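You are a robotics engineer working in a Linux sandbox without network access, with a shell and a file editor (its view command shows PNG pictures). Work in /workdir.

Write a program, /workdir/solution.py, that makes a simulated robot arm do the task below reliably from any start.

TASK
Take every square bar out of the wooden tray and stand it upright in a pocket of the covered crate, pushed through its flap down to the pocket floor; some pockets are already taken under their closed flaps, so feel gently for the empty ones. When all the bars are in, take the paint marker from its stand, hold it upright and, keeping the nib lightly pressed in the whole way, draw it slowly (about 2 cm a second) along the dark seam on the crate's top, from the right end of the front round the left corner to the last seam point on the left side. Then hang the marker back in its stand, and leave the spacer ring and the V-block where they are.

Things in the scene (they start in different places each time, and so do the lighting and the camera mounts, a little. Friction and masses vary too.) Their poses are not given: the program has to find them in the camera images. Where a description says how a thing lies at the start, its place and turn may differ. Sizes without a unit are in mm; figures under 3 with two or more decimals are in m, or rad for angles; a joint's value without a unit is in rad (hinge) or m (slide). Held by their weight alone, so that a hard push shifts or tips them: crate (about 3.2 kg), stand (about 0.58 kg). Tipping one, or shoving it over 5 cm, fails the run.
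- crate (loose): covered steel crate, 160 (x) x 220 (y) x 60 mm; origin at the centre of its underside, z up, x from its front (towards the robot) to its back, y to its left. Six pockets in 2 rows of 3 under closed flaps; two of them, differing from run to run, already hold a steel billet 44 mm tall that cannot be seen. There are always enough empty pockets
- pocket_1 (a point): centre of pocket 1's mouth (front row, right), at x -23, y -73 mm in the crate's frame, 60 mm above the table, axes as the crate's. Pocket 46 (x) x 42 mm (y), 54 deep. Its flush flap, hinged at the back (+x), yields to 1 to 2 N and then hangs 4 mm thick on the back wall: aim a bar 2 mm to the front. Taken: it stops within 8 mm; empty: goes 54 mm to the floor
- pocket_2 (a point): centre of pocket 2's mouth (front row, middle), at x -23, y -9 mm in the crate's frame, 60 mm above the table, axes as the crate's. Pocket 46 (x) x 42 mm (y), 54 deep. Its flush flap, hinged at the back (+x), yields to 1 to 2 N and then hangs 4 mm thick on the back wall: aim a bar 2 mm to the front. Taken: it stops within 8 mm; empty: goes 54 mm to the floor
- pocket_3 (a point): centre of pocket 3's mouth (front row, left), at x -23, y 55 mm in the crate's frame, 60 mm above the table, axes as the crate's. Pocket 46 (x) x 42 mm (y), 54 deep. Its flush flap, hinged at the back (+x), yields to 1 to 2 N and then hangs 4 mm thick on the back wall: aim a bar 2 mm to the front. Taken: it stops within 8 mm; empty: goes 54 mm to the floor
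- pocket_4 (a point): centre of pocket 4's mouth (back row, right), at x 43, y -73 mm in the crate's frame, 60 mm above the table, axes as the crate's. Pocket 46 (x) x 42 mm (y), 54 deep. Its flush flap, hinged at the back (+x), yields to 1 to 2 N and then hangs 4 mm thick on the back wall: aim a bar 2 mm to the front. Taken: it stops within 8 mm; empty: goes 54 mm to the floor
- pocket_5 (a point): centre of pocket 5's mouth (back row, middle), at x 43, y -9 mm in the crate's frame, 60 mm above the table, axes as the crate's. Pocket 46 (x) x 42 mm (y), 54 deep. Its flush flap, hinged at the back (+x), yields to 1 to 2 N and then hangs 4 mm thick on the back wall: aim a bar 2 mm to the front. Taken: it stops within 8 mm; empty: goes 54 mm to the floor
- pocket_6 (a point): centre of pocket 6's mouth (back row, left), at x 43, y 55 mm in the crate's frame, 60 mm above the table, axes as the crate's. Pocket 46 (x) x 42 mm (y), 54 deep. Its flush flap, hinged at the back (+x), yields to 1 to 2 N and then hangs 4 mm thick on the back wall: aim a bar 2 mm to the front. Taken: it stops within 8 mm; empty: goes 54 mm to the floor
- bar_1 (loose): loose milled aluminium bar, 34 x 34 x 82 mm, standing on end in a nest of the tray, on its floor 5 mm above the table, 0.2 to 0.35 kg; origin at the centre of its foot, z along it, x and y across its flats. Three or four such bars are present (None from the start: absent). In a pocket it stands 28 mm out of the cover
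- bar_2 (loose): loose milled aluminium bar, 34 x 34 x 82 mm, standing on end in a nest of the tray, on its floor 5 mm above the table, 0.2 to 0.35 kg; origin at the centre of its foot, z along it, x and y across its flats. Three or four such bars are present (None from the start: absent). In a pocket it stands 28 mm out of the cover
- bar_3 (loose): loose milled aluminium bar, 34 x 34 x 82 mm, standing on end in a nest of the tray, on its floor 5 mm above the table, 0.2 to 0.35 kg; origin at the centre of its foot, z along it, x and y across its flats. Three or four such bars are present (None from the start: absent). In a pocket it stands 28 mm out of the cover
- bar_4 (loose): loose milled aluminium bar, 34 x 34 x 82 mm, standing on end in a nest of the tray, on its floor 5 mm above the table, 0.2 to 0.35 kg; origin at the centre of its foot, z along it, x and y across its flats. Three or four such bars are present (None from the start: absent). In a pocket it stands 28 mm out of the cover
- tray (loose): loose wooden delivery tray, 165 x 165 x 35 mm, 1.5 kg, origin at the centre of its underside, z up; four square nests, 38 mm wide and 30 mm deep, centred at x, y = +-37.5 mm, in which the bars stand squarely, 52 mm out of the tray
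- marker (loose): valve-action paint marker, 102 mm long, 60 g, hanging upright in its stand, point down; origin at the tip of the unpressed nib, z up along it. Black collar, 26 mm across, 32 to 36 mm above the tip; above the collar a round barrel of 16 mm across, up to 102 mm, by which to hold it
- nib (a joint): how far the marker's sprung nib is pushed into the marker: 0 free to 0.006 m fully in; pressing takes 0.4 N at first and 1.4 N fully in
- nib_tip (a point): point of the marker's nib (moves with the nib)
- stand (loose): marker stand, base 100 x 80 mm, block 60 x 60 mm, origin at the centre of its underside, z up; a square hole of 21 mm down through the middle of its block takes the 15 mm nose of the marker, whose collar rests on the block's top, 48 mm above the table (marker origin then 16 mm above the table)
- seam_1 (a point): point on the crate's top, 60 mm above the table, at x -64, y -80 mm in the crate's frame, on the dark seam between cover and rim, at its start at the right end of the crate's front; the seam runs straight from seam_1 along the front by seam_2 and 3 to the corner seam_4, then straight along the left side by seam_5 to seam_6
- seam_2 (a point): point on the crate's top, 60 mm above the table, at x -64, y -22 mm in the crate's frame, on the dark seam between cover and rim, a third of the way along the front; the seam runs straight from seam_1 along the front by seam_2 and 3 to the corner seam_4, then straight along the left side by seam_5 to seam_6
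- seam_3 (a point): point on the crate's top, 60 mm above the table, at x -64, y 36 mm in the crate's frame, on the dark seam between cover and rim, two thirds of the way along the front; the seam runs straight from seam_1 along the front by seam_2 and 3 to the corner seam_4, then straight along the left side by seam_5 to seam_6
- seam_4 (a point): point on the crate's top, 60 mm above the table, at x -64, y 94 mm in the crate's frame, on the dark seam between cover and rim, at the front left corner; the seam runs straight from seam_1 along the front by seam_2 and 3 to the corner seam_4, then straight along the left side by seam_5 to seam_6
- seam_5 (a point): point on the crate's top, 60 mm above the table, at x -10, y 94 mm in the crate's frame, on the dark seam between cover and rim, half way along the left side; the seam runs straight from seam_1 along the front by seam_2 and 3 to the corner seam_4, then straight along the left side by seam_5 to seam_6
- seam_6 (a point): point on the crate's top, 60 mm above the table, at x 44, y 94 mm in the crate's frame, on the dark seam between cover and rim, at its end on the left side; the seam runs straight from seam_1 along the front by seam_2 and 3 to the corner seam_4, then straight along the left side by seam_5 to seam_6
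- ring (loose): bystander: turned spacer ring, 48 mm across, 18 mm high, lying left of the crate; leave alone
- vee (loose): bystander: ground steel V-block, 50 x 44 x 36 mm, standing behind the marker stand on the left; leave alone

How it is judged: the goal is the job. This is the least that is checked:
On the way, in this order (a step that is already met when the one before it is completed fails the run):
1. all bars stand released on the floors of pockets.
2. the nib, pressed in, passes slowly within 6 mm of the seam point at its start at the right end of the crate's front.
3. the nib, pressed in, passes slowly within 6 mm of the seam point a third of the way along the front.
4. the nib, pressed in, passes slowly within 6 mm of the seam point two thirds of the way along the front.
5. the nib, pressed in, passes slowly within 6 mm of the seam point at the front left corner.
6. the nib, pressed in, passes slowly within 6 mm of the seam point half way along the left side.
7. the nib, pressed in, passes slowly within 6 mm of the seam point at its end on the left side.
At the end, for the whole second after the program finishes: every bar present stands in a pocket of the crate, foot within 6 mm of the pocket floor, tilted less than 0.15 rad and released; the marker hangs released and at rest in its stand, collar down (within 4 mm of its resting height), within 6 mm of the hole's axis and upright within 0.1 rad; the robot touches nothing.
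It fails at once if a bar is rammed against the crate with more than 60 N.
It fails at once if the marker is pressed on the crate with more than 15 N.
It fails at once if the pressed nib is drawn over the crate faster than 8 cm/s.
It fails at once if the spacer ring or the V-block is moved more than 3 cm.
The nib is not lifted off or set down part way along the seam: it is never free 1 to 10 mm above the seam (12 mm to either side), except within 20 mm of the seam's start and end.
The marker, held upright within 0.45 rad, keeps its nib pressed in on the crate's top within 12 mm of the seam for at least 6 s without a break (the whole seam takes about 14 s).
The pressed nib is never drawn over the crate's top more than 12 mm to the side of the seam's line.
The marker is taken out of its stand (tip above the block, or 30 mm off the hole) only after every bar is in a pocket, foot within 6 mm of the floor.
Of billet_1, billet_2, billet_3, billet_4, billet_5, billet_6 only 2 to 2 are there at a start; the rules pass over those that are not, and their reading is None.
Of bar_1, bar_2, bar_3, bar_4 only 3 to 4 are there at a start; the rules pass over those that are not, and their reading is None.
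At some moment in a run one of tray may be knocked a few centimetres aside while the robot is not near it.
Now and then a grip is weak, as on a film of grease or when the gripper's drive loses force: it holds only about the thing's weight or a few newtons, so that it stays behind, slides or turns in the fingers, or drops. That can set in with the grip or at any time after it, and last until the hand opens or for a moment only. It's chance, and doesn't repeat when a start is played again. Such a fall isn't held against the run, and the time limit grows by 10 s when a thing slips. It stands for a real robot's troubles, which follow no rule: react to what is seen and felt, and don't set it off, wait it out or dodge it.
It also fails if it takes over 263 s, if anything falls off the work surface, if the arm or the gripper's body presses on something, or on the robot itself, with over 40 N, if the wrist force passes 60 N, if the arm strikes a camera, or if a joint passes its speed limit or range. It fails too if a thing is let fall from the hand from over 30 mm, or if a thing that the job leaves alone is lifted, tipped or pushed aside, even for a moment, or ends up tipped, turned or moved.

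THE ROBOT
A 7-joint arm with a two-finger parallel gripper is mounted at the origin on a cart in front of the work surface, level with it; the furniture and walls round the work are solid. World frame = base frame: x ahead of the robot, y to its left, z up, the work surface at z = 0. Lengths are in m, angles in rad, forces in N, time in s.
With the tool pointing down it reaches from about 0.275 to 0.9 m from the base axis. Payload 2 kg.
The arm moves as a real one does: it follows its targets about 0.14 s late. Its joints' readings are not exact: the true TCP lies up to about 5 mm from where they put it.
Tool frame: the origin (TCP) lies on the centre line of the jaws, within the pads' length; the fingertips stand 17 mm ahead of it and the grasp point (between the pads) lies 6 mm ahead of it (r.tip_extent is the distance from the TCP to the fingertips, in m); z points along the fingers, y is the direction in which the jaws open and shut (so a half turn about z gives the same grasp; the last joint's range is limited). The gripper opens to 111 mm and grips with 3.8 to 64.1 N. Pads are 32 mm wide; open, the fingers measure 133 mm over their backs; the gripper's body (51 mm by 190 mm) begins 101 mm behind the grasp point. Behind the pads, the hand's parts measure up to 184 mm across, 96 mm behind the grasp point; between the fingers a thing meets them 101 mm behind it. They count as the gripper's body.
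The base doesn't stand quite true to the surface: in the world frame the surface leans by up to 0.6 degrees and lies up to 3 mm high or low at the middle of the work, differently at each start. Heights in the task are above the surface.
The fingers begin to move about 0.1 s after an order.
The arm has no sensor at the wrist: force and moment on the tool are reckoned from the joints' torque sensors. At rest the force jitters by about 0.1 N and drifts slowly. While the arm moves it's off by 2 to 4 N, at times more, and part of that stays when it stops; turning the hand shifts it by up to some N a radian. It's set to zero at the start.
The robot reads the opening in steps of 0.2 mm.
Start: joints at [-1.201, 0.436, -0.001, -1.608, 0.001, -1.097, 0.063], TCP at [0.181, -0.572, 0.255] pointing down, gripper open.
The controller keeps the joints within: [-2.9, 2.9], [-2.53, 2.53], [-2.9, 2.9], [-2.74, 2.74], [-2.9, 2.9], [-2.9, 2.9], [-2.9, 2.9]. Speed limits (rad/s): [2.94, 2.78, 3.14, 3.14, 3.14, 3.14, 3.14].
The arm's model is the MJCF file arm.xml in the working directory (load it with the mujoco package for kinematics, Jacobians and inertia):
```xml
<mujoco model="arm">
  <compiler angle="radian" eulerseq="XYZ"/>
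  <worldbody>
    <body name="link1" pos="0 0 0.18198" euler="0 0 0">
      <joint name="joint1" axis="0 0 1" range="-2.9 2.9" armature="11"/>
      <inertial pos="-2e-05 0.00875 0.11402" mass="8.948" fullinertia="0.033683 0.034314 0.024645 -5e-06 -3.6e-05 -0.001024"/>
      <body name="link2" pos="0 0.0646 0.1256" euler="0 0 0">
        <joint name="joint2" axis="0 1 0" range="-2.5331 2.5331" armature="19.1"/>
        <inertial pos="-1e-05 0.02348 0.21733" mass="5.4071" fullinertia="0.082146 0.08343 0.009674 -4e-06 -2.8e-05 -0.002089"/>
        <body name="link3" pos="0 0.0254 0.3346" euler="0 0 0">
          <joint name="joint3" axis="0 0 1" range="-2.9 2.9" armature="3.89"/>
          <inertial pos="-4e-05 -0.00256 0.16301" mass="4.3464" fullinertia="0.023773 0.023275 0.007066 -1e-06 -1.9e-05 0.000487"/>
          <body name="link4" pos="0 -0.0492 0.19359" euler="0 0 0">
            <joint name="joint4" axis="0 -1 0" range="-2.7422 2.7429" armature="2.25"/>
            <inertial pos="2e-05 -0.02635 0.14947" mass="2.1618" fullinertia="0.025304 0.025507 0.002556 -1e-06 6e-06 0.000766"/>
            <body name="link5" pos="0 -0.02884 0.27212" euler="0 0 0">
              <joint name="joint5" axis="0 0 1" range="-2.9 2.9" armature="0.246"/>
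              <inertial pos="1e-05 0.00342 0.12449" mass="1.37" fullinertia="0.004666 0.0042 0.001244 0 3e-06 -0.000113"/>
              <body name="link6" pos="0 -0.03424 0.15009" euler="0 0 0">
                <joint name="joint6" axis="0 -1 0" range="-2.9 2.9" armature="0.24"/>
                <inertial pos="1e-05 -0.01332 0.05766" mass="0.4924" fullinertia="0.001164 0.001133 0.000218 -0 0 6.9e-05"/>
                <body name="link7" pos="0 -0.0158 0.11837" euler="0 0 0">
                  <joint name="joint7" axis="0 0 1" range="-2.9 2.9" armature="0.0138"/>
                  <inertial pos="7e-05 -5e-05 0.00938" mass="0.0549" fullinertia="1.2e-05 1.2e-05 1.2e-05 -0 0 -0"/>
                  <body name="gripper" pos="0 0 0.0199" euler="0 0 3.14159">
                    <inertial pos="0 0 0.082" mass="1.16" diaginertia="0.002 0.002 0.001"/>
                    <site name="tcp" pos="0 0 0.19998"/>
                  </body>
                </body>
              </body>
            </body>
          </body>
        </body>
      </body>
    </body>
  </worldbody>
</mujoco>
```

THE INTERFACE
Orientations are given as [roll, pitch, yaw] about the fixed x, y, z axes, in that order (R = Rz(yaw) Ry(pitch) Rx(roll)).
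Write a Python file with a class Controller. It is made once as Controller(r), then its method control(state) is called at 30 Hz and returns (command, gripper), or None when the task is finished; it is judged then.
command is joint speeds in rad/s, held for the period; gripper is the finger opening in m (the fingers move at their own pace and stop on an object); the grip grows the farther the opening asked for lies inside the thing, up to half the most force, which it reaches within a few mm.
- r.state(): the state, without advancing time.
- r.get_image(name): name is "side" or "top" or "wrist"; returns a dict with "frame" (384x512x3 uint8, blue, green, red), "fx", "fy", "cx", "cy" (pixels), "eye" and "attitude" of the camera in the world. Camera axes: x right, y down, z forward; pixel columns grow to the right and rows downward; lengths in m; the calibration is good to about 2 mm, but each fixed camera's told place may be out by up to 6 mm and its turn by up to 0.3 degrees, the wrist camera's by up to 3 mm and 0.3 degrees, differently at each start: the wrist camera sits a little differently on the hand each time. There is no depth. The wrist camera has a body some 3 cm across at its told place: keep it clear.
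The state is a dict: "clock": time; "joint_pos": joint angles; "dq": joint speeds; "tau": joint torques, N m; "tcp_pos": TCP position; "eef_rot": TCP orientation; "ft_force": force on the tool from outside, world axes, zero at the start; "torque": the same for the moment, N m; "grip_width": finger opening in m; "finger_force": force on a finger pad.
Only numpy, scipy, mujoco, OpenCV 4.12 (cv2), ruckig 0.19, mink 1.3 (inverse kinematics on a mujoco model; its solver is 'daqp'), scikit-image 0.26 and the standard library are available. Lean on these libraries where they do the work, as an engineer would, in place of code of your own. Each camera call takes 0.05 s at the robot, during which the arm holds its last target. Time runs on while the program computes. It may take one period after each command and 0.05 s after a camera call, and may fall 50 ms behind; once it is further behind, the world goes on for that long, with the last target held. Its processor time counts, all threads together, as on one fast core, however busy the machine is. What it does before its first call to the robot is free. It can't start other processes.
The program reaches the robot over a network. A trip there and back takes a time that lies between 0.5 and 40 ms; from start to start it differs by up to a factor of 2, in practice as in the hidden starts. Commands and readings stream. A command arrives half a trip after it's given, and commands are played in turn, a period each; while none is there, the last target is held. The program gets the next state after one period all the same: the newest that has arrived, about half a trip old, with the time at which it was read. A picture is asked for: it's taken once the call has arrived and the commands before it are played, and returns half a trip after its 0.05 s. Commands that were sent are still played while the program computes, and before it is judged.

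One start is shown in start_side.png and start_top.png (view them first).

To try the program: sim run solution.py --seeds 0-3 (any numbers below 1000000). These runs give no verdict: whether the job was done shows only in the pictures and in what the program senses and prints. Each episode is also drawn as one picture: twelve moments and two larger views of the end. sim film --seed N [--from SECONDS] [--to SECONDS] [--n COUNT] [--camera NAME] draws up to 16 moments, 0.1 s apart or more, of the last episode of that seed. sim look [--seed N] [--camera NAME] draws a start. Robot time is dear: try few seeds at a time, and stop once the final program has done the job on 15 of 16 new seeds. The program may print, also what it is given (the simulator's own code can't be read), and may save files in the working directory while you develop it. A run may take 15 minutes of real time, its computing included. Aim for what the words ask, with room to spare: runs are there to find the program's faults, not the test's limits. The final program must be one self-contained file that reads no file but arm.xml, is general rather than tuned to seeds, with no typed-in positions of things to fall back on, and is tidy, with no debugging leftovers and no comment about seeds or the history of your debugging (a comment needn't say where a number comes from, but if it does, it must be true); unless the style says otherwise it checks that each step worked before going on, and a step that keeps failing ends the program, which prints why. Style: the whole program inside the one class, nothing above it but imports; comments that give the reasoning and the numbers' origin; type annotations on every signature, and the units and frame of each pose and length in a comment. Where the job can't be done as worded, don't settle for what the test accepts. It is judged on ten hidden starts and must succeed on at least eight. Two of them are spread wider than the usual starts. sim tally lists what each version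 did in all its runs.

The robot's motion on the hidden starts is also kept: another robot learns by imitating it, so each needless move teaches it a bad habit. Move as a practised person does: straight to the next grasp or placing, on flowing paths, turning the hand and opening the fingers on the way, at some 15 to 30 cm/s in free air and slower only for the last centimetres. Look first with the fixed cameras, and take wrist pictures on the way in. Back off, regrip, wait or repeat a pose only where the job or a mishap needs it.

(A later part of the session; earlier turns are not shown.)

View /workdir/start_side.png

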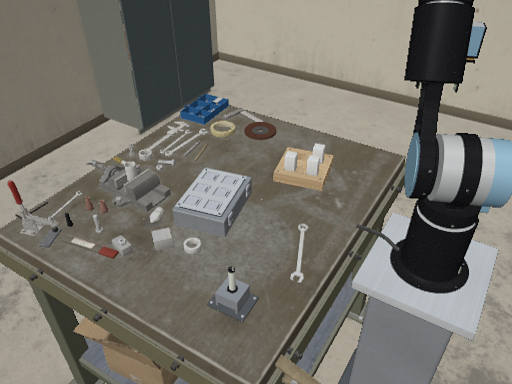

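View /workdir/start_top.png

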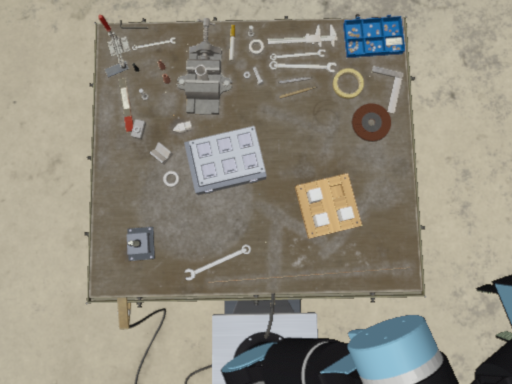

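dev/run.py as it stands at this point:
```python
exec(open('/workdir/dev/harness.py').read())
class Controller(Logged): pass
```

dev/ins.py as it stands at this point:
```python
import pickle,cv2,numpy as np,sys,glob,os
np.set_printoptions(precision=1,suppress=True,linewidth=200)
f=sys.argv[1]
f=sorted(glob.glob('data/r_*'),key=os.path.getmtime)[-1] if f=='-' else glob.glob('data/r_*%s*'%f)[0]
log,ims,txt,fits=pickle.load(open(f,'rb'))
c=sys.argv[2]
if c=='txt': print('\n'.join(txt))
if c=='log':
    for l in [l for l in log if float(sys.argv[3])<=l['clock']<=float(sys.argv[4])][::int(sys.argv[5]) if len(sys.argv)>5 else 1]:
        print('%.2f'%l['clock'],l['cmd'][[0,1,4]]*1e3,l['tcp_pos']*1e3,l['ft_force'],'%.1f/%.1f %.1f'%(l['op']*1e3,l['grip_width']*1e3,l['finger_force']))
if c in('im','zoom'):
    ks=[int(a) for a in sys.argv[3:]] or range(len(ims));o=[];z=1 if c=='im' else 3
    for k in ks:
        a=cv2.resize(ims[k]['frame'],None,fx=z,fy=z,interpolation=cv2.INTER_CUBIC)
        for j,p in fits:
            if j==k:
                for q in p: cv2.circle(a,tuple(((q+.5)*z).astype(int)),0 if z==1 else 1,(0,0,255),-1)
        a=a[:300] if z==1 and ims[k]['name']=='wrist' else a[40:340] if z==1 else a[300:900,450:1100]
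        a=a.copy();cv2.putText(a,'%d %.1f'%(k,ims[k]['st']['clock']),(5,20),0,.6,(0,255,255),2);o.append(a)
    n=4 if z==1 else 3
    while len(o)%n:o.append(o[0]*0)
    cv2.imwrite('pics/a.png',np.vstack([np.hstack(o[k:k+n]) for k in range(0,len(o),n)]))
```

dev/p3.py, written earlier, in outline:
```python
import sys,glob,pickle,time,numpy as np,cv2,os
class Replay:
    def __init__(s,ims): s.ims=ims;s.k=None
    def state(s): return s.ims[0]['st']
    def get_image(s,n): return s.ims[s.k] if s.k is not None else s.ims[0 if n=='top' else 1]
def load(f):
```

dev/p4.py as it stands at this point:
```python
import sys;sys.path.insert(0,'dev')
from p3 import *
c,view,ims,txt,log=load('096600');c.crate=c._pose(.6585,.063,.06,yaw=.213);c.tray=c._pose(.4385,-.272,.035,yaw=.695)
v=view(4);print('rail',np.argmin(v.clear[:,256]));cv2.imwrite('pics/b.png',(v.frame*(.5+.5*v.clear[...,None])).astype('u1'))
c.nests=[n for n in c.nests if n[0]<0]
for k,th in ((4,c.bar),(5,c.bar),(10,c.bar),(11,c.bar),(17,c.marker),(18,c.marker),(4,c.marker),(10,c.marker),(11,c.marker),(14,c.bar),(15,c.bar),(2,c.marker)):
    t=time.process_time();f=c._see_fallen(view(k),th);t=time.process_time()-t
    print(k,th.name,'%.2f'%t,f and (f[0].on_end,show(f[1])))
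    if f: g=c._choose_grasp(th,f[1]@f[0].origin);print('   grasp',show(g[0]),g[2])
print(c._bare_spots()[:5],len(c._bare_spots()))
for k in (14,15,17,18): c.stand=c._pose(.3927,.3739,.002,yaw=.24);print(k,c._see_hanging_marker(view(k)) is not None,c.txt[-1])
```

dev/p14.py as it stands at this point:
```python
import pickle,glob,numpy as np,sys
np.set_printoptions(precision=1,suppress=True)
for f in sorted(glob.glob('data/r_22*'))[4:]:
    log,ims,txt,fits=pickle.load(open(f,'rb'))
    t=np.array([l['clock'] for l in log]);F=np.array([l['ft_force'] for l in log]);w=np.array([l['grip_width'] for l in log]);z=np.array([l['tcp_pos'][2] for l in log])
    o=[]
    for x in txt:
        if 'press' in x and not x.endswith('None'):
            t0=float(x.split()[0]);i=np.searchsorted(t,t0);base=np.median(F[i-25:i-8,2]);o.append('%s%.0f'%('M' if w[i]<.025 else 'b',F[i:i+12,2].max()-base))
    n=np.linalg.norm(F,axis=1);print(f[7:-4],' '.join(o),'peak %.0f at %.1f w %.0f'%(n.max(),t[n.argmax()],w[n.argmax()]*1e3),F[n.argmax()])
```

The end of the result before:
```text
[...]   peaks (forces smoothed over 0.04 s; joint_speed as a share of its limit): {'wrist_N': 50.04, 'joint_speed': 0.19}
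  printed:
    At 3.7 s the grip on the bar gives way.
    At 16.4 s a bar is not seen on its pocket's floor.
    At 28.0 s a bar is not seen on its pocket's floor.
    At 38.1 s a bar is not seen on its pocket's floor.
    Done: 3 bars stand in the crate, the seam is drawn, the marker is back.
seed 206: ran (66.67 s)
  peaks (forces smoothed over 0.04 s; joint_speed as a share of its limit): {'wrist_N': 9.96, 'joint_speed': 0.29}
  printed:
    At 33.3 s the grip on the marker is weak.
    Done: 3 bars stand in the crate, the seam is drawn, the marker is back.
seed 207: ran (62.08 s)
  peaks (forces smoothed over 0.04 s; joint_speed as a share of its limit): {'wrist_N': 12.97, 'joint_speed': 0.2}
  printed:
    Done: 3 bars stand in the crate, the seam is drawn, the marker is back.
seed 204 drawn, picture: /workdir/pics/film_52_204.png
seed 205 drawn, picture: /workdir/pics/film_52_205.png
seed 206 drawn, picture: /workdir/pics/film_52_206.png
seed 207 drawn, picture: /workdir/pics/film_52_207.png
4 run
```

```bash
cd /workdir && cp pics/film_52_205.png /tmp/205.png; sim film --seed 205 --from 2.8 --to 8 --n 12 --camera wrist; sim run dev/run.py --seeds 205; python dev/ins.py - txt | cut -c1-170 | head -90; python dev/p14.py | tail -1
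```

View /workdir/pics/film_52_205.png

```text
picture: /workdir/pics/part_5_205.png
seed 205: ran (62.98 s, 0.73 s of it while the program computed)
  peaks (forces smoothed over 0.04 s; joint_speed as a share of its limit): {'wrist_N': 14.04, 'joint_speed': 0.19}
  printed:
    At 21.9 s a bar is not seen on its pocket's floor.
    At 32.1 s a bar is not seen on its pocket's floor.
    Done: 3 bars stand in the crate, the seam is drawn, the marker is back.
    /workdir/data/r_222767280.pkl
seed 205 drawn, picture: /workdir/pics/film_53_205.png
1 run
0.00 #1 fit ['finger_edges'] [ 182.  -574.3  256.4    0.     0.   -72.7] q=0.56 d=[ 2.9  0.6  1.3 -0.  -0.  -0.3] hand 
0.00 #1 search ['tray_look'] 0.79 [ 496. -282.   35.    0.    0.    0.]
0.00 #1 search ['crate_look'] 0.92 [564.  42.  60.   0.   0.  -6.]
0.00 #1 fit ['crate_edges'] [562.6  46.6  60.   -0.   -0.   -8.8] q=0.88 d=[-1.8  4.4  0.  -0.  -0.  -2.8] hand 
0.00 #1 search ['stand_look'] 0.84 [500. 325.  35.   0.   0. -10.]
1.93 #2 search ['tray_look'] 0.76 [ 500. -286.   35.    0.    0.   -4.]
2.42 #3 fit ['bar.top'] [ 536.8 -248.7    6.     0.     0.    -1.8] q=1.00 d=[ 3.3 -4.2  1.   0.   0.  -1.8] hand [   7.2   -1.2 -138.8    0.     0.1   -0.8]
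3.61 #4 fit ['bar.held_edges'] [ 535.3 -247.1   97.3    0.1   -0.5   -1.8] q=0.89 d=[-0.   1.2  0.9  0.  -0.8 -0. ] hand [-0.   1.2  0.9  0.  -0.8 -0. ]
5.03 #5 fit ['bar.held_edges'] [586.5 -14.5 189.2   0.   -0.4  -6.3] q=0.93 d=[-0.3 -0.1 -0.7 -0.   0.2 -0. ] hand [-0.3  1.2  0.1 -0.  -0.6 -0. ]
5.03 #5 fit ['crate_edges'] [569.7  46.4  62.9   0.5  -0.3  -9.8] q=0.94 d=[ 7.   0.9  2.9  0.5 -0.3 -0.9] hand [ -23.2   59.9 -126.3    0.5   -0.5   -3.4]
5.61 #6 fit ['bar.held_edges'] [617.7  91.8 188.6   0.1  -0.3  -9.1] q=0.78 d=[ 0.2  0.1  0.6  0.   0.  -0. ] hand [-0.1  1.2  0.8  0.  -0.6 -0. ]
5.61 #6 fit ['crate_edges'] [568.3  46.4  62.    0.4  -0.6  -9.7] q=0.96 d=[-1.4 -0.3 -0.9 -0.  -0.2  0.1] hand [ -41.1  -51.6 -126.     0.4   -0.9   -0.6]
6.79 #6 press [129.] -> 136.4
7.72 #7 fit ['bar.held_edges'] [555.  104.4 154.    0.   -0.7  -9.6] q=0.89 d=[-0.5 -0.   0.5  0.  -0.6 -0. ] hand [-0.7  1.2  1.3  0.  -1.2 -0. ]
7.72 #7 fit ['crate_edges'] [567.9  45.6  62.3   0.4  -0.4  -9.8] q=0.99 d=[-0.3 -0.9  0.3 -0.   0.2 -0.1] hand [ 22.6 -54.7 -90.2   0.4  -0.9  -0.1]
8.78 #7 press [128.2] -> 135.4
9.68 #8 fit ['bar.held_edges'] [542.   42.7 152.    0.   -0.6 -10.1] q=0.93 d=[-0.8 -0.   0.4  0.  -0.5 -0. ] hand [-1.5  1.2  1.6  0.  -1.8 -0. ]
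9.68 #8 fit ['crate_edges'] [568.8  45.   62.7   0.5  -0.4  -9.8] q=0.99 d=[ 1.1 -0.5  0.4  0.1 -0.  -0. ] hand [ 26.3   8.1 -87.2   0.5  -1.6   0.3]
11.43 #8 press [127.7] -> None
11.43 #9 fit ['bar.top'] [543.   40.3  53.3   0.   -0.   -9.8] q=0.86 d=[-0.   0.  -0.1 -0.  -0.  -0. ] hand [  0.9   1.2 -75.4   0.   -1.8  -0. ]
13.07 #9 press [90.7 85.7 79.4] -> 82.6
13.24 #10 fit ['bar.top'] [542.3  40.4   8.2   0.   -0.3  -9.7] q=0.90 d=[-1.  -0.1  0.9  0.  -0.3  0.1] hand [ -0.7   1.  -74.   -0.   -1.9   0.1]
14.73 #11 search ['tray_look'] 0.71 [ 498.2 -285.    36.     0.     0.    -1.8]
15.22 #12 fit ['bar.top'] [ 461.5 -247.9    5.2    0.    -0.    -1.8] q=1.00 d=[-0.3 -1.5 -0.7  0.  -0.  -0. ] hand [  -4.9   -5.7 -141.6    0.1    0.1    0.7]
16.40 #13 fit ['bar.held_edges'] [ 459.9 -246.1   96.9    0.1   -0.5   -1.8] q=0.88 d=[-0.1  1.2  1.2  0.  -0.8 -0. ] hand [-0.1  1.2  1.2  0.  -0.8 -0. ]
17.65 #14 fit ['bar.held_edges'] [555.8 -71.2 189.5   0.   -0.4  -7. ] q=0.95 d=[-0.1 -0.  -0.3 -0.   0.1 -0. ] hand [-0.2  1.2  0.9 -0.  -0.7 -0. ]
17.65 #14 fit ['crate_edges'] [570.7  45.7  63.2   0.6  -0.4  -9.8] q=0.94 d=[1.7 1.  0.5 0.1 0.  0. ] hand [   1.   119.  -125.4    0.6   -0.6   -2.8]
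18.23 #15 fit ['bar.held_edges'] [608.1  27.6 187.7   0.1  -0.2  -9.3] q=0.79 d=[-0.   0.  -0.2  0.   0.1 -0. ] hand [-0.2  1.2  0.7 -0.  -0.6 -0. ]
18.23 #15 fit ['crate_edges'] [569.2  46.1  62.7   0.6  -0.4  -9.7] q=0.96 d=[-1.5  0.2 -0.4  0.  -0.   0. ] hand [ -40.6   13.  -124.6    0.5   -0.8   -0.5]
20.12 #15 press [129.2] -> None
20.12 #16 fit ['bar.top'] [608.5  30.3  54.4   0.   -0.   -9.8] q=0.86 d=[ 0.  -0.   0.2 -0.   0.  -0. ] hand [  0.7   1.2 -76.1  -0.   -0.6  -0. ]
21.77 #16 press [92.2 87.2 79.9] -> 84.2
21.93 #17 fit ['bar.top'] [609.6  30.7  17.9  -0.1   0.6  -9.5] q=0.95 d=[ 0.8  0.5 10.  -0.1  0.6  0.2] hand [  0.6   1.7 -66.   -0.1   0.1   0.3]
21.93 #17 fit ['bar.top'] [609.6  30.5  18.1  -0.1   0.6  -9.5] q=1.00 d=[ 0.8  0.4 10.2 -0.1  0.6  0.2] hand [  0.7   1.5 -65.8  -0.1   0.1   0.2]
23.16 #18 search [] 0.75 [728.1 206.3  84.7   0.    0.   50. ]
23.16 #18 search [] 0.19 [ 512.8 -187.5  119.7    0.     0.    40. ]
23.16 #18 search [] 0.00 [ 437.8 -346.5   89.7    0.     0.     0. ]
23.16 #18 search [] 0.53 [641.2 163.1 144.7   0.    0.   10. ]
23.16 #18 search [] 0.45 [605.2  31.1  90.7   0.    0.   80. ]
23.16 #18 fit [] [606.9  30.3  86.6   0.5  -0.6  80.6] q=1.00 d=[-0.5 -1.8 -4.1  0.5 -0.6  0.6] hand [  -1.9    1.1 -103.6    0.5   -0.6   90.4]
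23.16 #18 fit [] [556.2  61.4  90.9  -0.    0.3  80.6] q=0.71 d=[ 0.2  1.   0.2 -0.   0.3  0.6] hand [-57.1  23.2 -99.2   0.    0.3  90.4]
23.16 #18 search [] 0.64 [737.1 227.3  36.7   0.    0.   96. ]
23.16 #18 search [] 0.31 [ 476.8 -193.5   71.7    0.     0.    80. ]
23.16 #18 search [] 0.34 [623.2 -22.9  96.7   0.    0.   80. ]
25.18 #19 search ['tray_look'] 0.85 [ 497.8 -286.5   35.2    0.     0.    -1.8]
25.49 #20 fit ['bar.top'] [ 460.1 -323.2    5.2    0.    -0.    -1.8] q=1.00 d=[ 1.  -0.4 -0.   0.  -0.  -0. ] hand [  -0.8   -5.6 -138.9    0.    -0.     0.4]
26.68 #21 fit ['bar.held_edges'] [ 458.6 -321.1   97.     0.1   -0.7   -1.8] q=0.88 d=[-0.4  1.2  1.3  0.  -0.9 -0. ] hand [-0.4  1.2  1.3  0.  -0.9 -0. ]
27.96 #22 fit ['bar.held_edges'] [ 549.5 -135.5  189.5   -0.    -0.3   -7.1] q=1.00 d=[-0.1 -0.1 -0.3 -0.   0.3 -0. ] hand [-0.6  1.2  1.  -0.  -0.6 -0. ]
27.96 #22 fit ['crate_edges'] [571.5  45.3  63.3   0.4  -0.3  -9.7] q=0.91 d=[ 2.4 -0.4  0.5 -0.2  0.1  0. ] hand [  -0.3  183.4 -125.3    0.5   -0.6   -2.7]
28.54 #23 fit ['bar.held_edges'] [598.3 -36.1 188.5   0.   -0.3  -9.3] q=0.77 d=[ 0.   0.   0.1  0.   0.  -0. ] hand [-0.5  1.2  1.1 -0.  -0.6 -0. ]
28.54 #23 fit ['crate_edges'] [570.   45.9  62.5   0.7  -0.6  -9.8] q=0.91 d=[-1.5  0.3 -0.8  0.3 -0.3 -0. ] hand [ -40.8   77.4 -125.2    0.7   -0.9   -0.5]
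30.46 #23 press [127.9] -> None
30.46 #24 fit ['bar.top'] [598.4 -33.   52.9   0.   -0.   -9.8] q=0.86 d=[-0.   0.  -0.2 -0.  -0.  -0. ] hand [  0.3   1.2 -76.1  -0.   -0.6  -0. ]
31.98 #24 press [90.9 85.9 79. ] -> 83.8
32.15 #25 fit ['bar.top'] [599.1 -32.7  15.4  -0.    0.3  -9.7] q=1.00 d=[ 0.3  0.4  7.4 -0.   0.4  0. ] hand [ -0.    1.5 -68.1  -0.1  -0.1   0. ]
32.15 #25 fit ['bar.top'] [599.1 -32.9  15.5  -0.    0.3  -9.7] q=1.00 d=[ 0.3  0.2  7.6 -0.   0.4  0.1] hand [  0.    1.3 -68.   -0.1  -0.1   0.1]
33.37 #26 search [] 0.47 [628.4  -0.8  84.5   0.    0.   80. ]
33.37 #26 search [] 0.30 [ 501.8 -203.   119.5    0.     0.    70. ]
33.37 #26 search [] 0.29 [ 480.8 -227.    89.5    0.     0.    80. ]
33.37 #26 search [] 0.50 [636.  138.9 144.5   0.    0.   10. ]
33.37 #26 fit [] [601.5  73.6 144.8   0.5  -0.5  80.7] q=0.74 d=[ 0.2  1.7  0.3  0.5 -0.5 10.7] hand [-15.7 106.7 -45.4   0.5  -0.5  90.5]
33.37 #26 search [] 0.49 [591.  102.9  90.5   0.    0.   80. ]
33.37 #26 fit [] [596.9 -33.   87.1   0.7  -0.7  80.3] q=1.00 d=[-0.4 -3.  -3.4  0.7 -0.7  0.3] hand [  -2.2    0.8 -103.1    0.7   -0.7   90. ]
33.37 #26 search [] 0.53 [634.4  59.2  36.5   0.    0.   80. ]
33.37 #26 search [] 0.37 [ 471.8 -236.    71.5    0.     0.    80. ]
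33.37 #26 fit [] [ 471.1 -235.9   87.9    4.3  -21.4   69. ] q=0.74 d=[  0.1   0.6   0.4  -0.    1.2 -10.3] hand [ -91.7 -220.5 -102.1    4.3  -21.3   78.7]
33.37 #26 search [] 0.42 [621.   96.9  96.5   0.    0.  168. ]
33.37 #26 fit [] [636.4  24.9 125.9   3.2  40.4  84.6] q=0.71 d=[ 1.6 -2.7  3.5  0.1 -2.5  3.5] hand [ 26.9  64.6 -64.2   3.2  40.4  94.3]
35.18 #27 fit ['stand_edges'] [510.  330.    4.7   0.   -0.  -11.8] q=0.88 d=[ 9.   6.7  4.7  0.  -0.  -1.8] hand [ -39.3  112.  -170.     0.     0.    -2.2]
35.73 #28 fit ['stand_edges'] [508.6 329.9   4.7   0.   -0.  -12. ] q=0.89 d=[-1.3 -0.4 -0.1  0.   0.  -0.2] hand [  -2.7    7.8 -149.9    0.2   -0.1   -2.5]
35.73 #28 fit ['marker.held_edges'] [508.4 329.5  95.7   0.4   0.5  -9.5] q=0.97 d=[-0.1 -0.4  0.   0.4  0.5 -0. ] hand [ -3.    7.1 -58.9   0.6   0.3   0. ]
36.78 #29 fit ['marker.held_edges'] [508.3 331.4  93.7  -0.    0.2  -9.8] q=0.95 d=[-0.1  1.1 -1.9 -0.   0.2  0. ] hand [-0.1  1.1 -1.9 -0.   0.2  0. ]
37.17 #30 fit ['marker.held_edges'] [506.7 330.3 107.1  -0.2   0.4  -9.8] q=0.87 d=[-0.2  1.1 -2.  -0.   0.2  0. ] hand [-0.2  1.1 -2.  -0.   0.2  0. ]
39.08 #31 fit ['marker.held_edges'] [493.4 -19.1 183.2   0.    0.2 -10.2] q=0.95 d=[-0.1  1.1 -1.9 -0.   0.3  0. ] hand [-0.1  1.1 -1.9 -0.   0.3  0. ]
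39.08 #31 fit ['crate_edges'] [569.8  44.4  63.    0.6  -0.4  -9.7] q=0.98 d=[ 0.  -1.5  0.6 -0.1  0.1  0. ] hand [  63.8   77.  -122.1    0.6   -0.4    0.4]
40.98 #31 press [134.8 124.8] -> 131.2
41.17 #32 fit ['crate_edges'] [569.8  44.1  62.9   0.6  -0.4  -9.8] q=0.92 d=[ 0.1 -0.3 -0.2 -0.   0.  -0. ] hand [ 63.2  79.7 -68.    0.6  -0.4  -0. ]
41.17 #32 fit ['marker.held_edges'] [494.6 -22.6 130.8  -0.    0.5  -9.7] q=0.97 d=[ 0.4  1.2 -0.  -0.   0.6  0. ] hand [ 0.4  1.2 -0.  -0.   0.6  0. ]
42.23 #33 fit ['crate_edges'] [569.6  44.2  62.9   0.6  -0.4  -9.8] q=0.94 d=[-0.2  0.1 -0.  -0.   0.   0. ] hand [ 62.9  63.8 -71.7   0.6  -0.3  -0. ]
42.23 #33 fit ['marker.held_edges'] [497.3  -6.8 134.4   0.    0.3  -9.7] q=0.97 d=[ 0.4  1.2 -0.  -0.   0.4  0. ] hand [ 0.4  1.2 -0.  -0.   0.4  0. ]
43.27 #34 fit ['crate_edges'] [569.3  44.4  62.8   0.6  -0.4  -9.8] q=0.93 d=[-0.3  0.1 -0.  -0.   0.  -0. ] hand [ 62.9  43.6 -71.2   0.6  -0.4  -0. ]
43.27 #34 fit ['marker.held_edges'] [500.5  13.1 134.   -0.    0.4  -9.7] q=0.97 d=[ 0.4  1.2 -0.  -0.   0.5  0. ] hand [ 0.4  1.2 -0.  -0.   0.5  0. ]
44.33 #35 fit ['crate_edges'] [569.   44.5  62.8   0.6  -0.4  -9.8] q=0.93 d=[-0.3  0.1 -0.1 -0.  -0.  -0. ] hand [ 62.6  23.7 -71.5   0.6  -0.4  -0. ]
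44.33 #35 fit ['marker.held_edges'] [503.9  32.9 134.2   0.    0.4  -9.7] q=0.97 d=[ 0.4  1.2 -0.  -0.   0.4  0. ] hand [ 0.4  1.2 -0.  -0.   0.4  0. ]
45.38 #36 fit ['crate_edges'] [568.7  44.7  62.7   0.6  -0.4  -9.8] q=0.93 d=[-0.3  0.1 -0.1 -0.   0.   0. ] hand [ 62.3   3.8 -71.7   0.6  -0.4  -0. ]
45.38 #36 fit ['marker.held_edges'] [507.3  52.6 134.3   0.    0.4  -9.7] q=0.97 d=[ 0.4  1.2 -0.  -0.   0.4  0. ] hand [ 0.4  1.2 -0.  -0.   0.4  0. ]
46.42 #37 fit ['crate_edges'] [568.4  44.8  62.6   0.6  -0.4  -9.8] q=0.93 d=[-0.3  0.  -0.1 -0.  -0.  -0. ] hand [ 62.  -16.2 -71.9   0.6  -0.4  -0. ]
46.42 #37 fit ['marker.held_edges'] [510.6  72.3 134.4   0.    0.4  -9.7] q=0.97 d=[ 0.4  1.2 -0.  -0.   0.5  0. ] hand [ 0.4  1.2 -0.  -0.   0.5  0. ]
47.48 #38 fit ['crate_edges'] [568.1  44.9  62.5   0.6  -0.4  -9.8] q=0.95 d=[-0.3  0.1 -0.1 -0.   0.   0. ] hand [ 61.6 -36.2 -72.1   0.5  -0.4  -0. ]
47.48 #38 fit ['marker.held_edges'] [514.   92.  134.5   0.    0.4  -9.7] q=0.97 d=[ 0.4  1.2 -0.  -0.   0.5  0. ] hand [ 0.4  1.2 -0.  -0.   0.5  0. ]
222767280 b7 b7 b18 b15 b16 M7 M8 peak 16 at 13.2 w 34 [-1.8  0.6 15.8]
```

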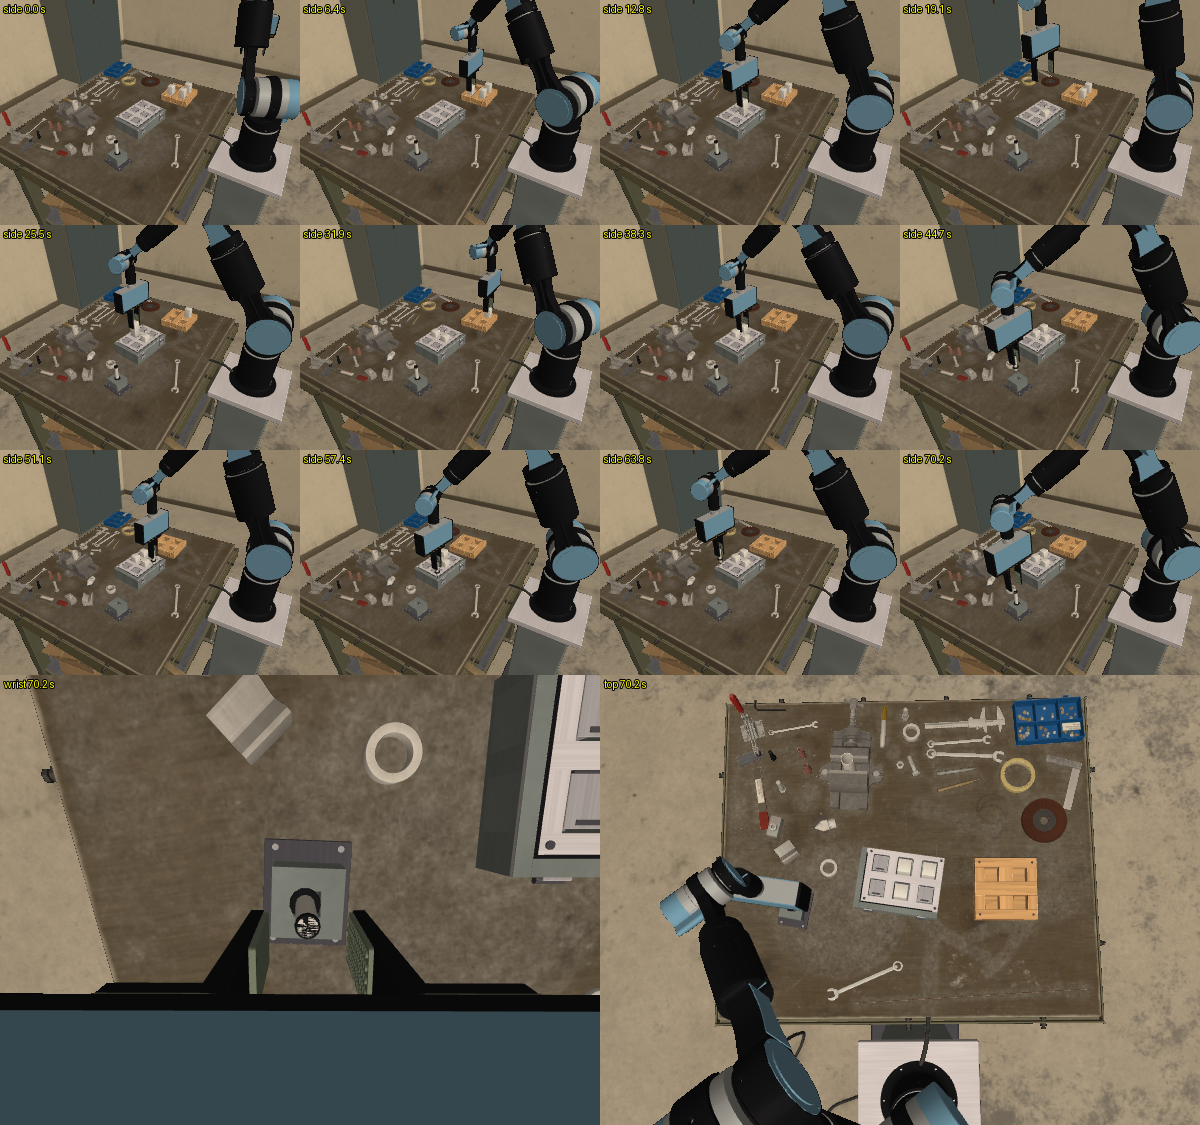

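```bash
cd /workdir && python dev/ins.py 222767280 zoom 10 17 25; python - <<'E'
import pickle,cv2,glob,numpy as np
log,ims,txt,fits=pickle.load(open('data/r_222767280.pkl','rb'))
a=cv2.resize(ims[1]['frame'],None,fx=4,fy=4,interpolation=cv2.INTER_CUBIC)
for q in fits[0][1]: cv2.circle(a,tuple(((q+.5)*4).astype(int)),1,(0,0,255),-1)
cv2.imwrite('pics/b.png',a[600:1200,300:1800])
for f in sorted(glob.glob('data/r_22*')):
    t=pickle.load(open(f,'rb'))[2]
    print(f[7:-4],t[0].split('q=')[1][:50],[ (x.split('q=')[1][:4],x.split('d=[')[1].replace(']',' ').split()[2]) for i,x in enumerate(t) if 'bar.top' in x and 'press' in t[i-1] and not t[i-1].endswith('None')])
E
```

View /workdir/pics/a.png

View /workdir/pics/b.png

View /workdir/pics/part_5_205.png

```text
220511792 0.88 d=[ 1.7 -0.1  2.6 -0.   0.  -0.1] hand  [('0.57', '0.6'), ('0.56', '0.8'), ('0.48', '-4.9'), ('0.47', '1.7')]
220602610 0.96 d=[-1.7 -1.7 -0.2 -0.   0.  -0. ] hand  [('0.89', '-2.5'), ('0.78', '-1.9'), ('0.86', '-1.8'), ('0.89', '-2.7')]
220986508 0.88 d=[0.7 2.3 2.5 0.  0.  0.1] hand  [('0.96', '-0.5'), ('0.98', '-0.8'), ('1.00', '-0.2'), ('0.98', '-0.')]
221018570 0.90 d=[-0.7 -1.   1.1  0.  -0.   0. ] hand  [('0.47', '1.7'), ('0.84', '-1.6'), ('0.50', '1.1')]
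221356516 0.90 d=[ 2.  -0.3 -1.5 -0.  -0.  -0.1] hand  [('0.48', '2.5')]
221436310 0.92 d=[-0.7 -0.8  1.7  0.   0.   0.1] hand  [('0.94', '-0.8'), ('1.00', '-1.7'), ('1.00', '-2.6')]
221440611 0.90 d=[-0.9 -1.8  0.6 -0.   0.  -0. ] hand  [('0.77', '-1.3'), ('0.58', '-3.4'), ('1.00', '-1.7')]
221469292 0.85 d=[-1.3 -0.2  0.9 -0.  -0.  -0.1] hand  [('0.96', '0.'), ('0.98', '-0.8'), ('0.96', '-2.2'), ('0.94', '-0.3')]
221714285 0.81 d=[ 0.8 -0.6  1.9 -0.  -0.   0. ] hand  [('1.00', '-1.'), ('1.00', '-1.4'), ('1.00', '-0.8')]
221719831 0.88 d=[-0.8  0.1  1.4  0.   0.   0.1] hand  [('0.58', '-2.6'), ('0.93', '-1.5'), ('0.82', '0.3')]
221745187 0.94 d=[ 1.7 -3.1  1.2  0.  -0.   0.1] hand  [('1.00', '-1.1'), ('1.00', '-0.8'), ('1.00', '-0.5'), ('0.98', '-0.7')]
221754408 0.90 d=[ 2.  -0.3 -1.5 -0.  -0.  -0.1] hand  [('0.65', '-1.2'), ('0.83', '-2.5'), ('0.81', '-2.6'), ('0.72', '-1.7')]
221929106 0.92 d=[ 1.1 -1.  -0.6  0.  -0.   0.1] hand  [('1.00', '-1.3'), ('0.86', '-3.7'), ('1.00', '-0.8')]
221950937 0.90 d=[-1.3 -0.2 -0.8  0.  -0.   0. ] hand  [('0.57', '-4.2'), ('0.44', '1.7'), ('0.59', '-4.7'), ('0.60', '-3.7')]
221958190 0.85 d=[ 1.7 -3.4  1.2 -0.  -0.  -0.4] hand  [('0.70', '-0.8'), ('0.59', '-6.3'), ('0.89', '-0.1'), ('0.91', '-1.5')]
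222214545 0.58 d=[ 0.3 -1.   0.9  0.   0.   0.2] hand  [('0.94', '-1.'), ('0.98', '-1.1'), ('0.92', '-0.4')]
222215600 0.92 d=[-1.1 -0.5  1.9 -0.  -0.  -0. ] hand  [('0.82', '-2.5'), ('0.78', '-1.8'), ('0.76', '-2.8')]
222219425 0.92 d=[ 1.2 -2.1  1.4  0.  -0.   0. ] hand  [('0.98', '-0.7'), ('1.00', '-1.4'), ('0.98', '-1.3')]
222767280 0.56 d=[ 2.9  0.6  1.3 -0.  -0.  -0.3] hand  [('0.90', '0.9'), ('0.95', '10.'), ('1.00', '7.4')]
```

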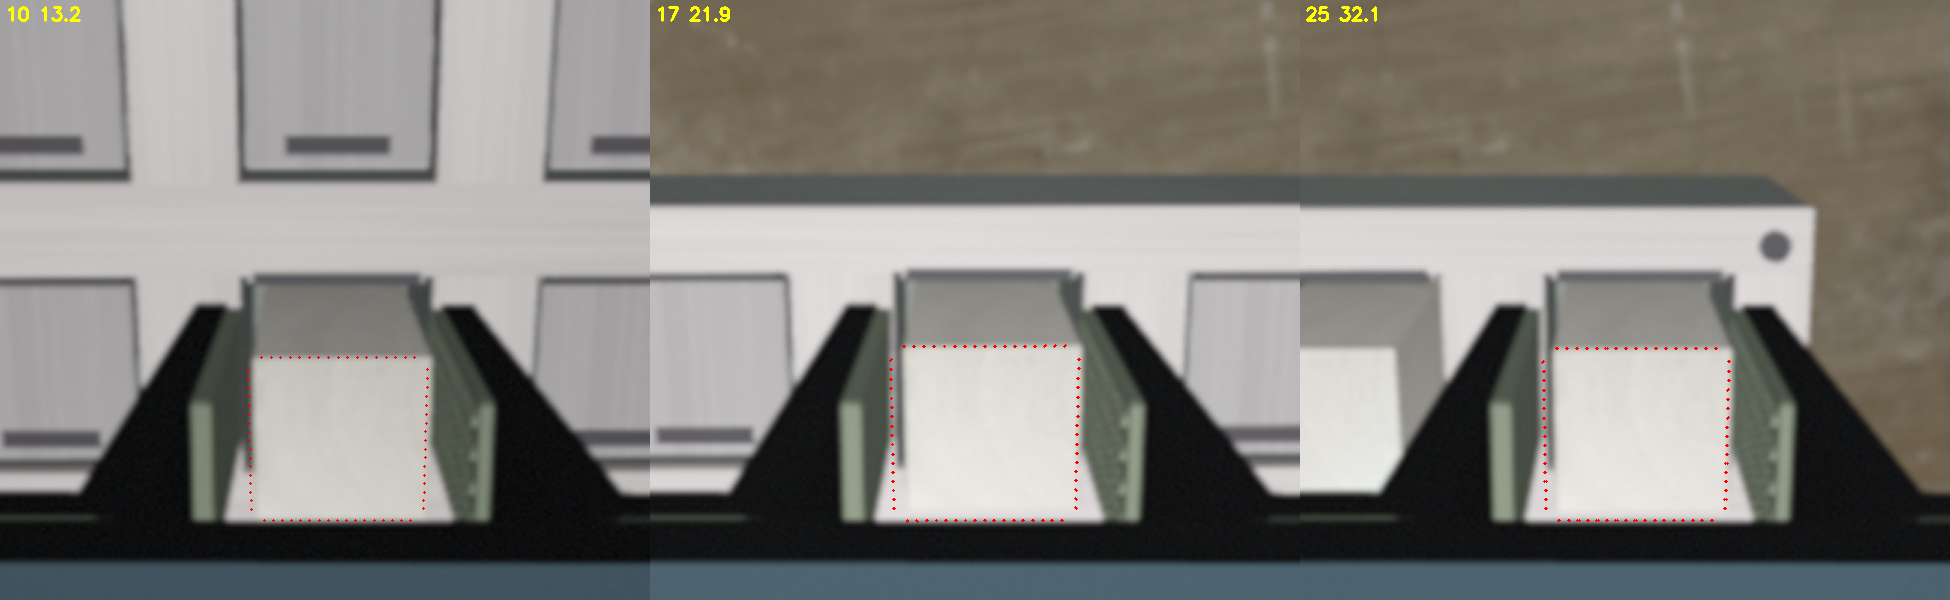

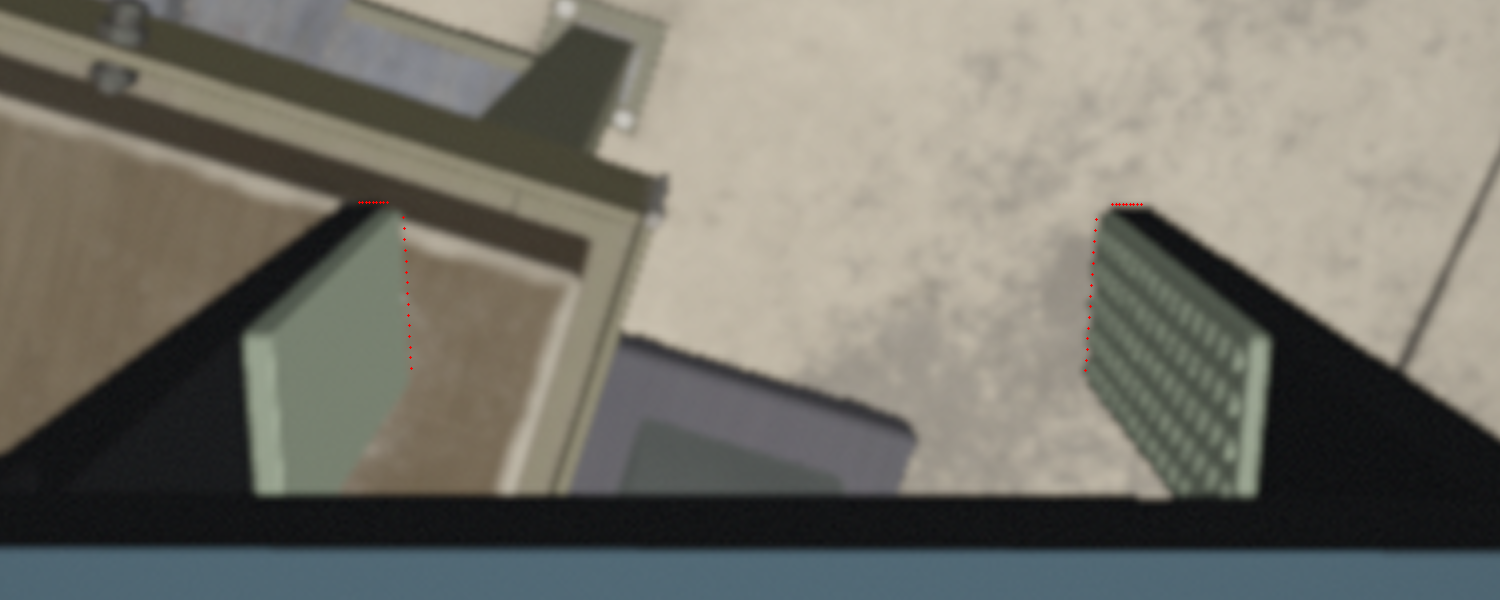

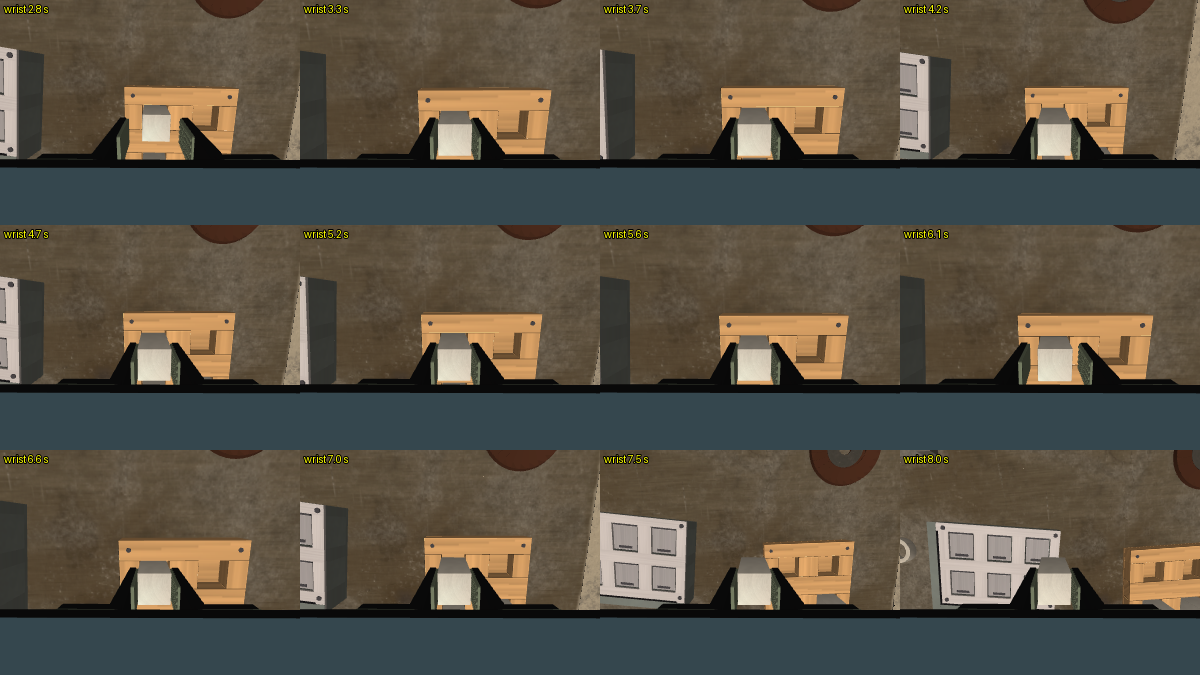

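```bash
cd /workdir && cat > dev/p15.py <<'E'
import sys;sys.path.insert(0,'dev')
from p3 import *
np.set_printoptions(precision=2)
def near(c,y,z,x0): # outer rim of the pad's near end, and its long edge on the finger
    return [np.vstack([c._line((x0,y,z),(2,y,z),c.BRIGHT,1)]),np.vstack([c._line((2,-y,z),(x0,-y,z),c.BRIGHT,1)])]
out=[];
for f in sorted(glob.glob('data/r_22*')):
    c,view,ims,txt,log=load(f[7:-4]);v=view(1)
    # rectified strips on the plane x=15.3 (pad's side face)
    y,z=np.meshgrid(np.arange(50,70,.1),np.arange(-25,55,.1))
    o=[cv2.remap(v.frame,c._project(v,v.hand,np.dstack([0*y+15.3,s*y,z])/1e3).astype('f4'),None,cv2.INTER_CUBIC) for s in (1,-1)]
    if float(txt[0].split('q=')[1][:4])>.8: out.append(np.hstack(o))
m=np.mean(out,0).clip(0,255).astype('u1');m=cv2.convertScaleAbs(m,alpha=1.5)
for k in range(50,800,100): cv2.putText(m,str(k//10-25),(0,k),0,.4,(0,0,255));cv2.line(m,(25,k),(400,k),(0,0,255))
for k in range(0,400,50): cv2.putText(m,str(50+k%200//10),(k,790),0,.4,(0,0,255));cv2.line(m,(k,0),(k,780),(0,0,255))
cv2.imwrite('pics/b.png',np.hstack([m,cv2.resize(ims[1]['frame'][190:290,120:200],None,fx=8,fy=8,interpolation=cv2.INTER_CUBIC)]))
E
python dev/p15.py
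```

View /workdir/pics/b.png

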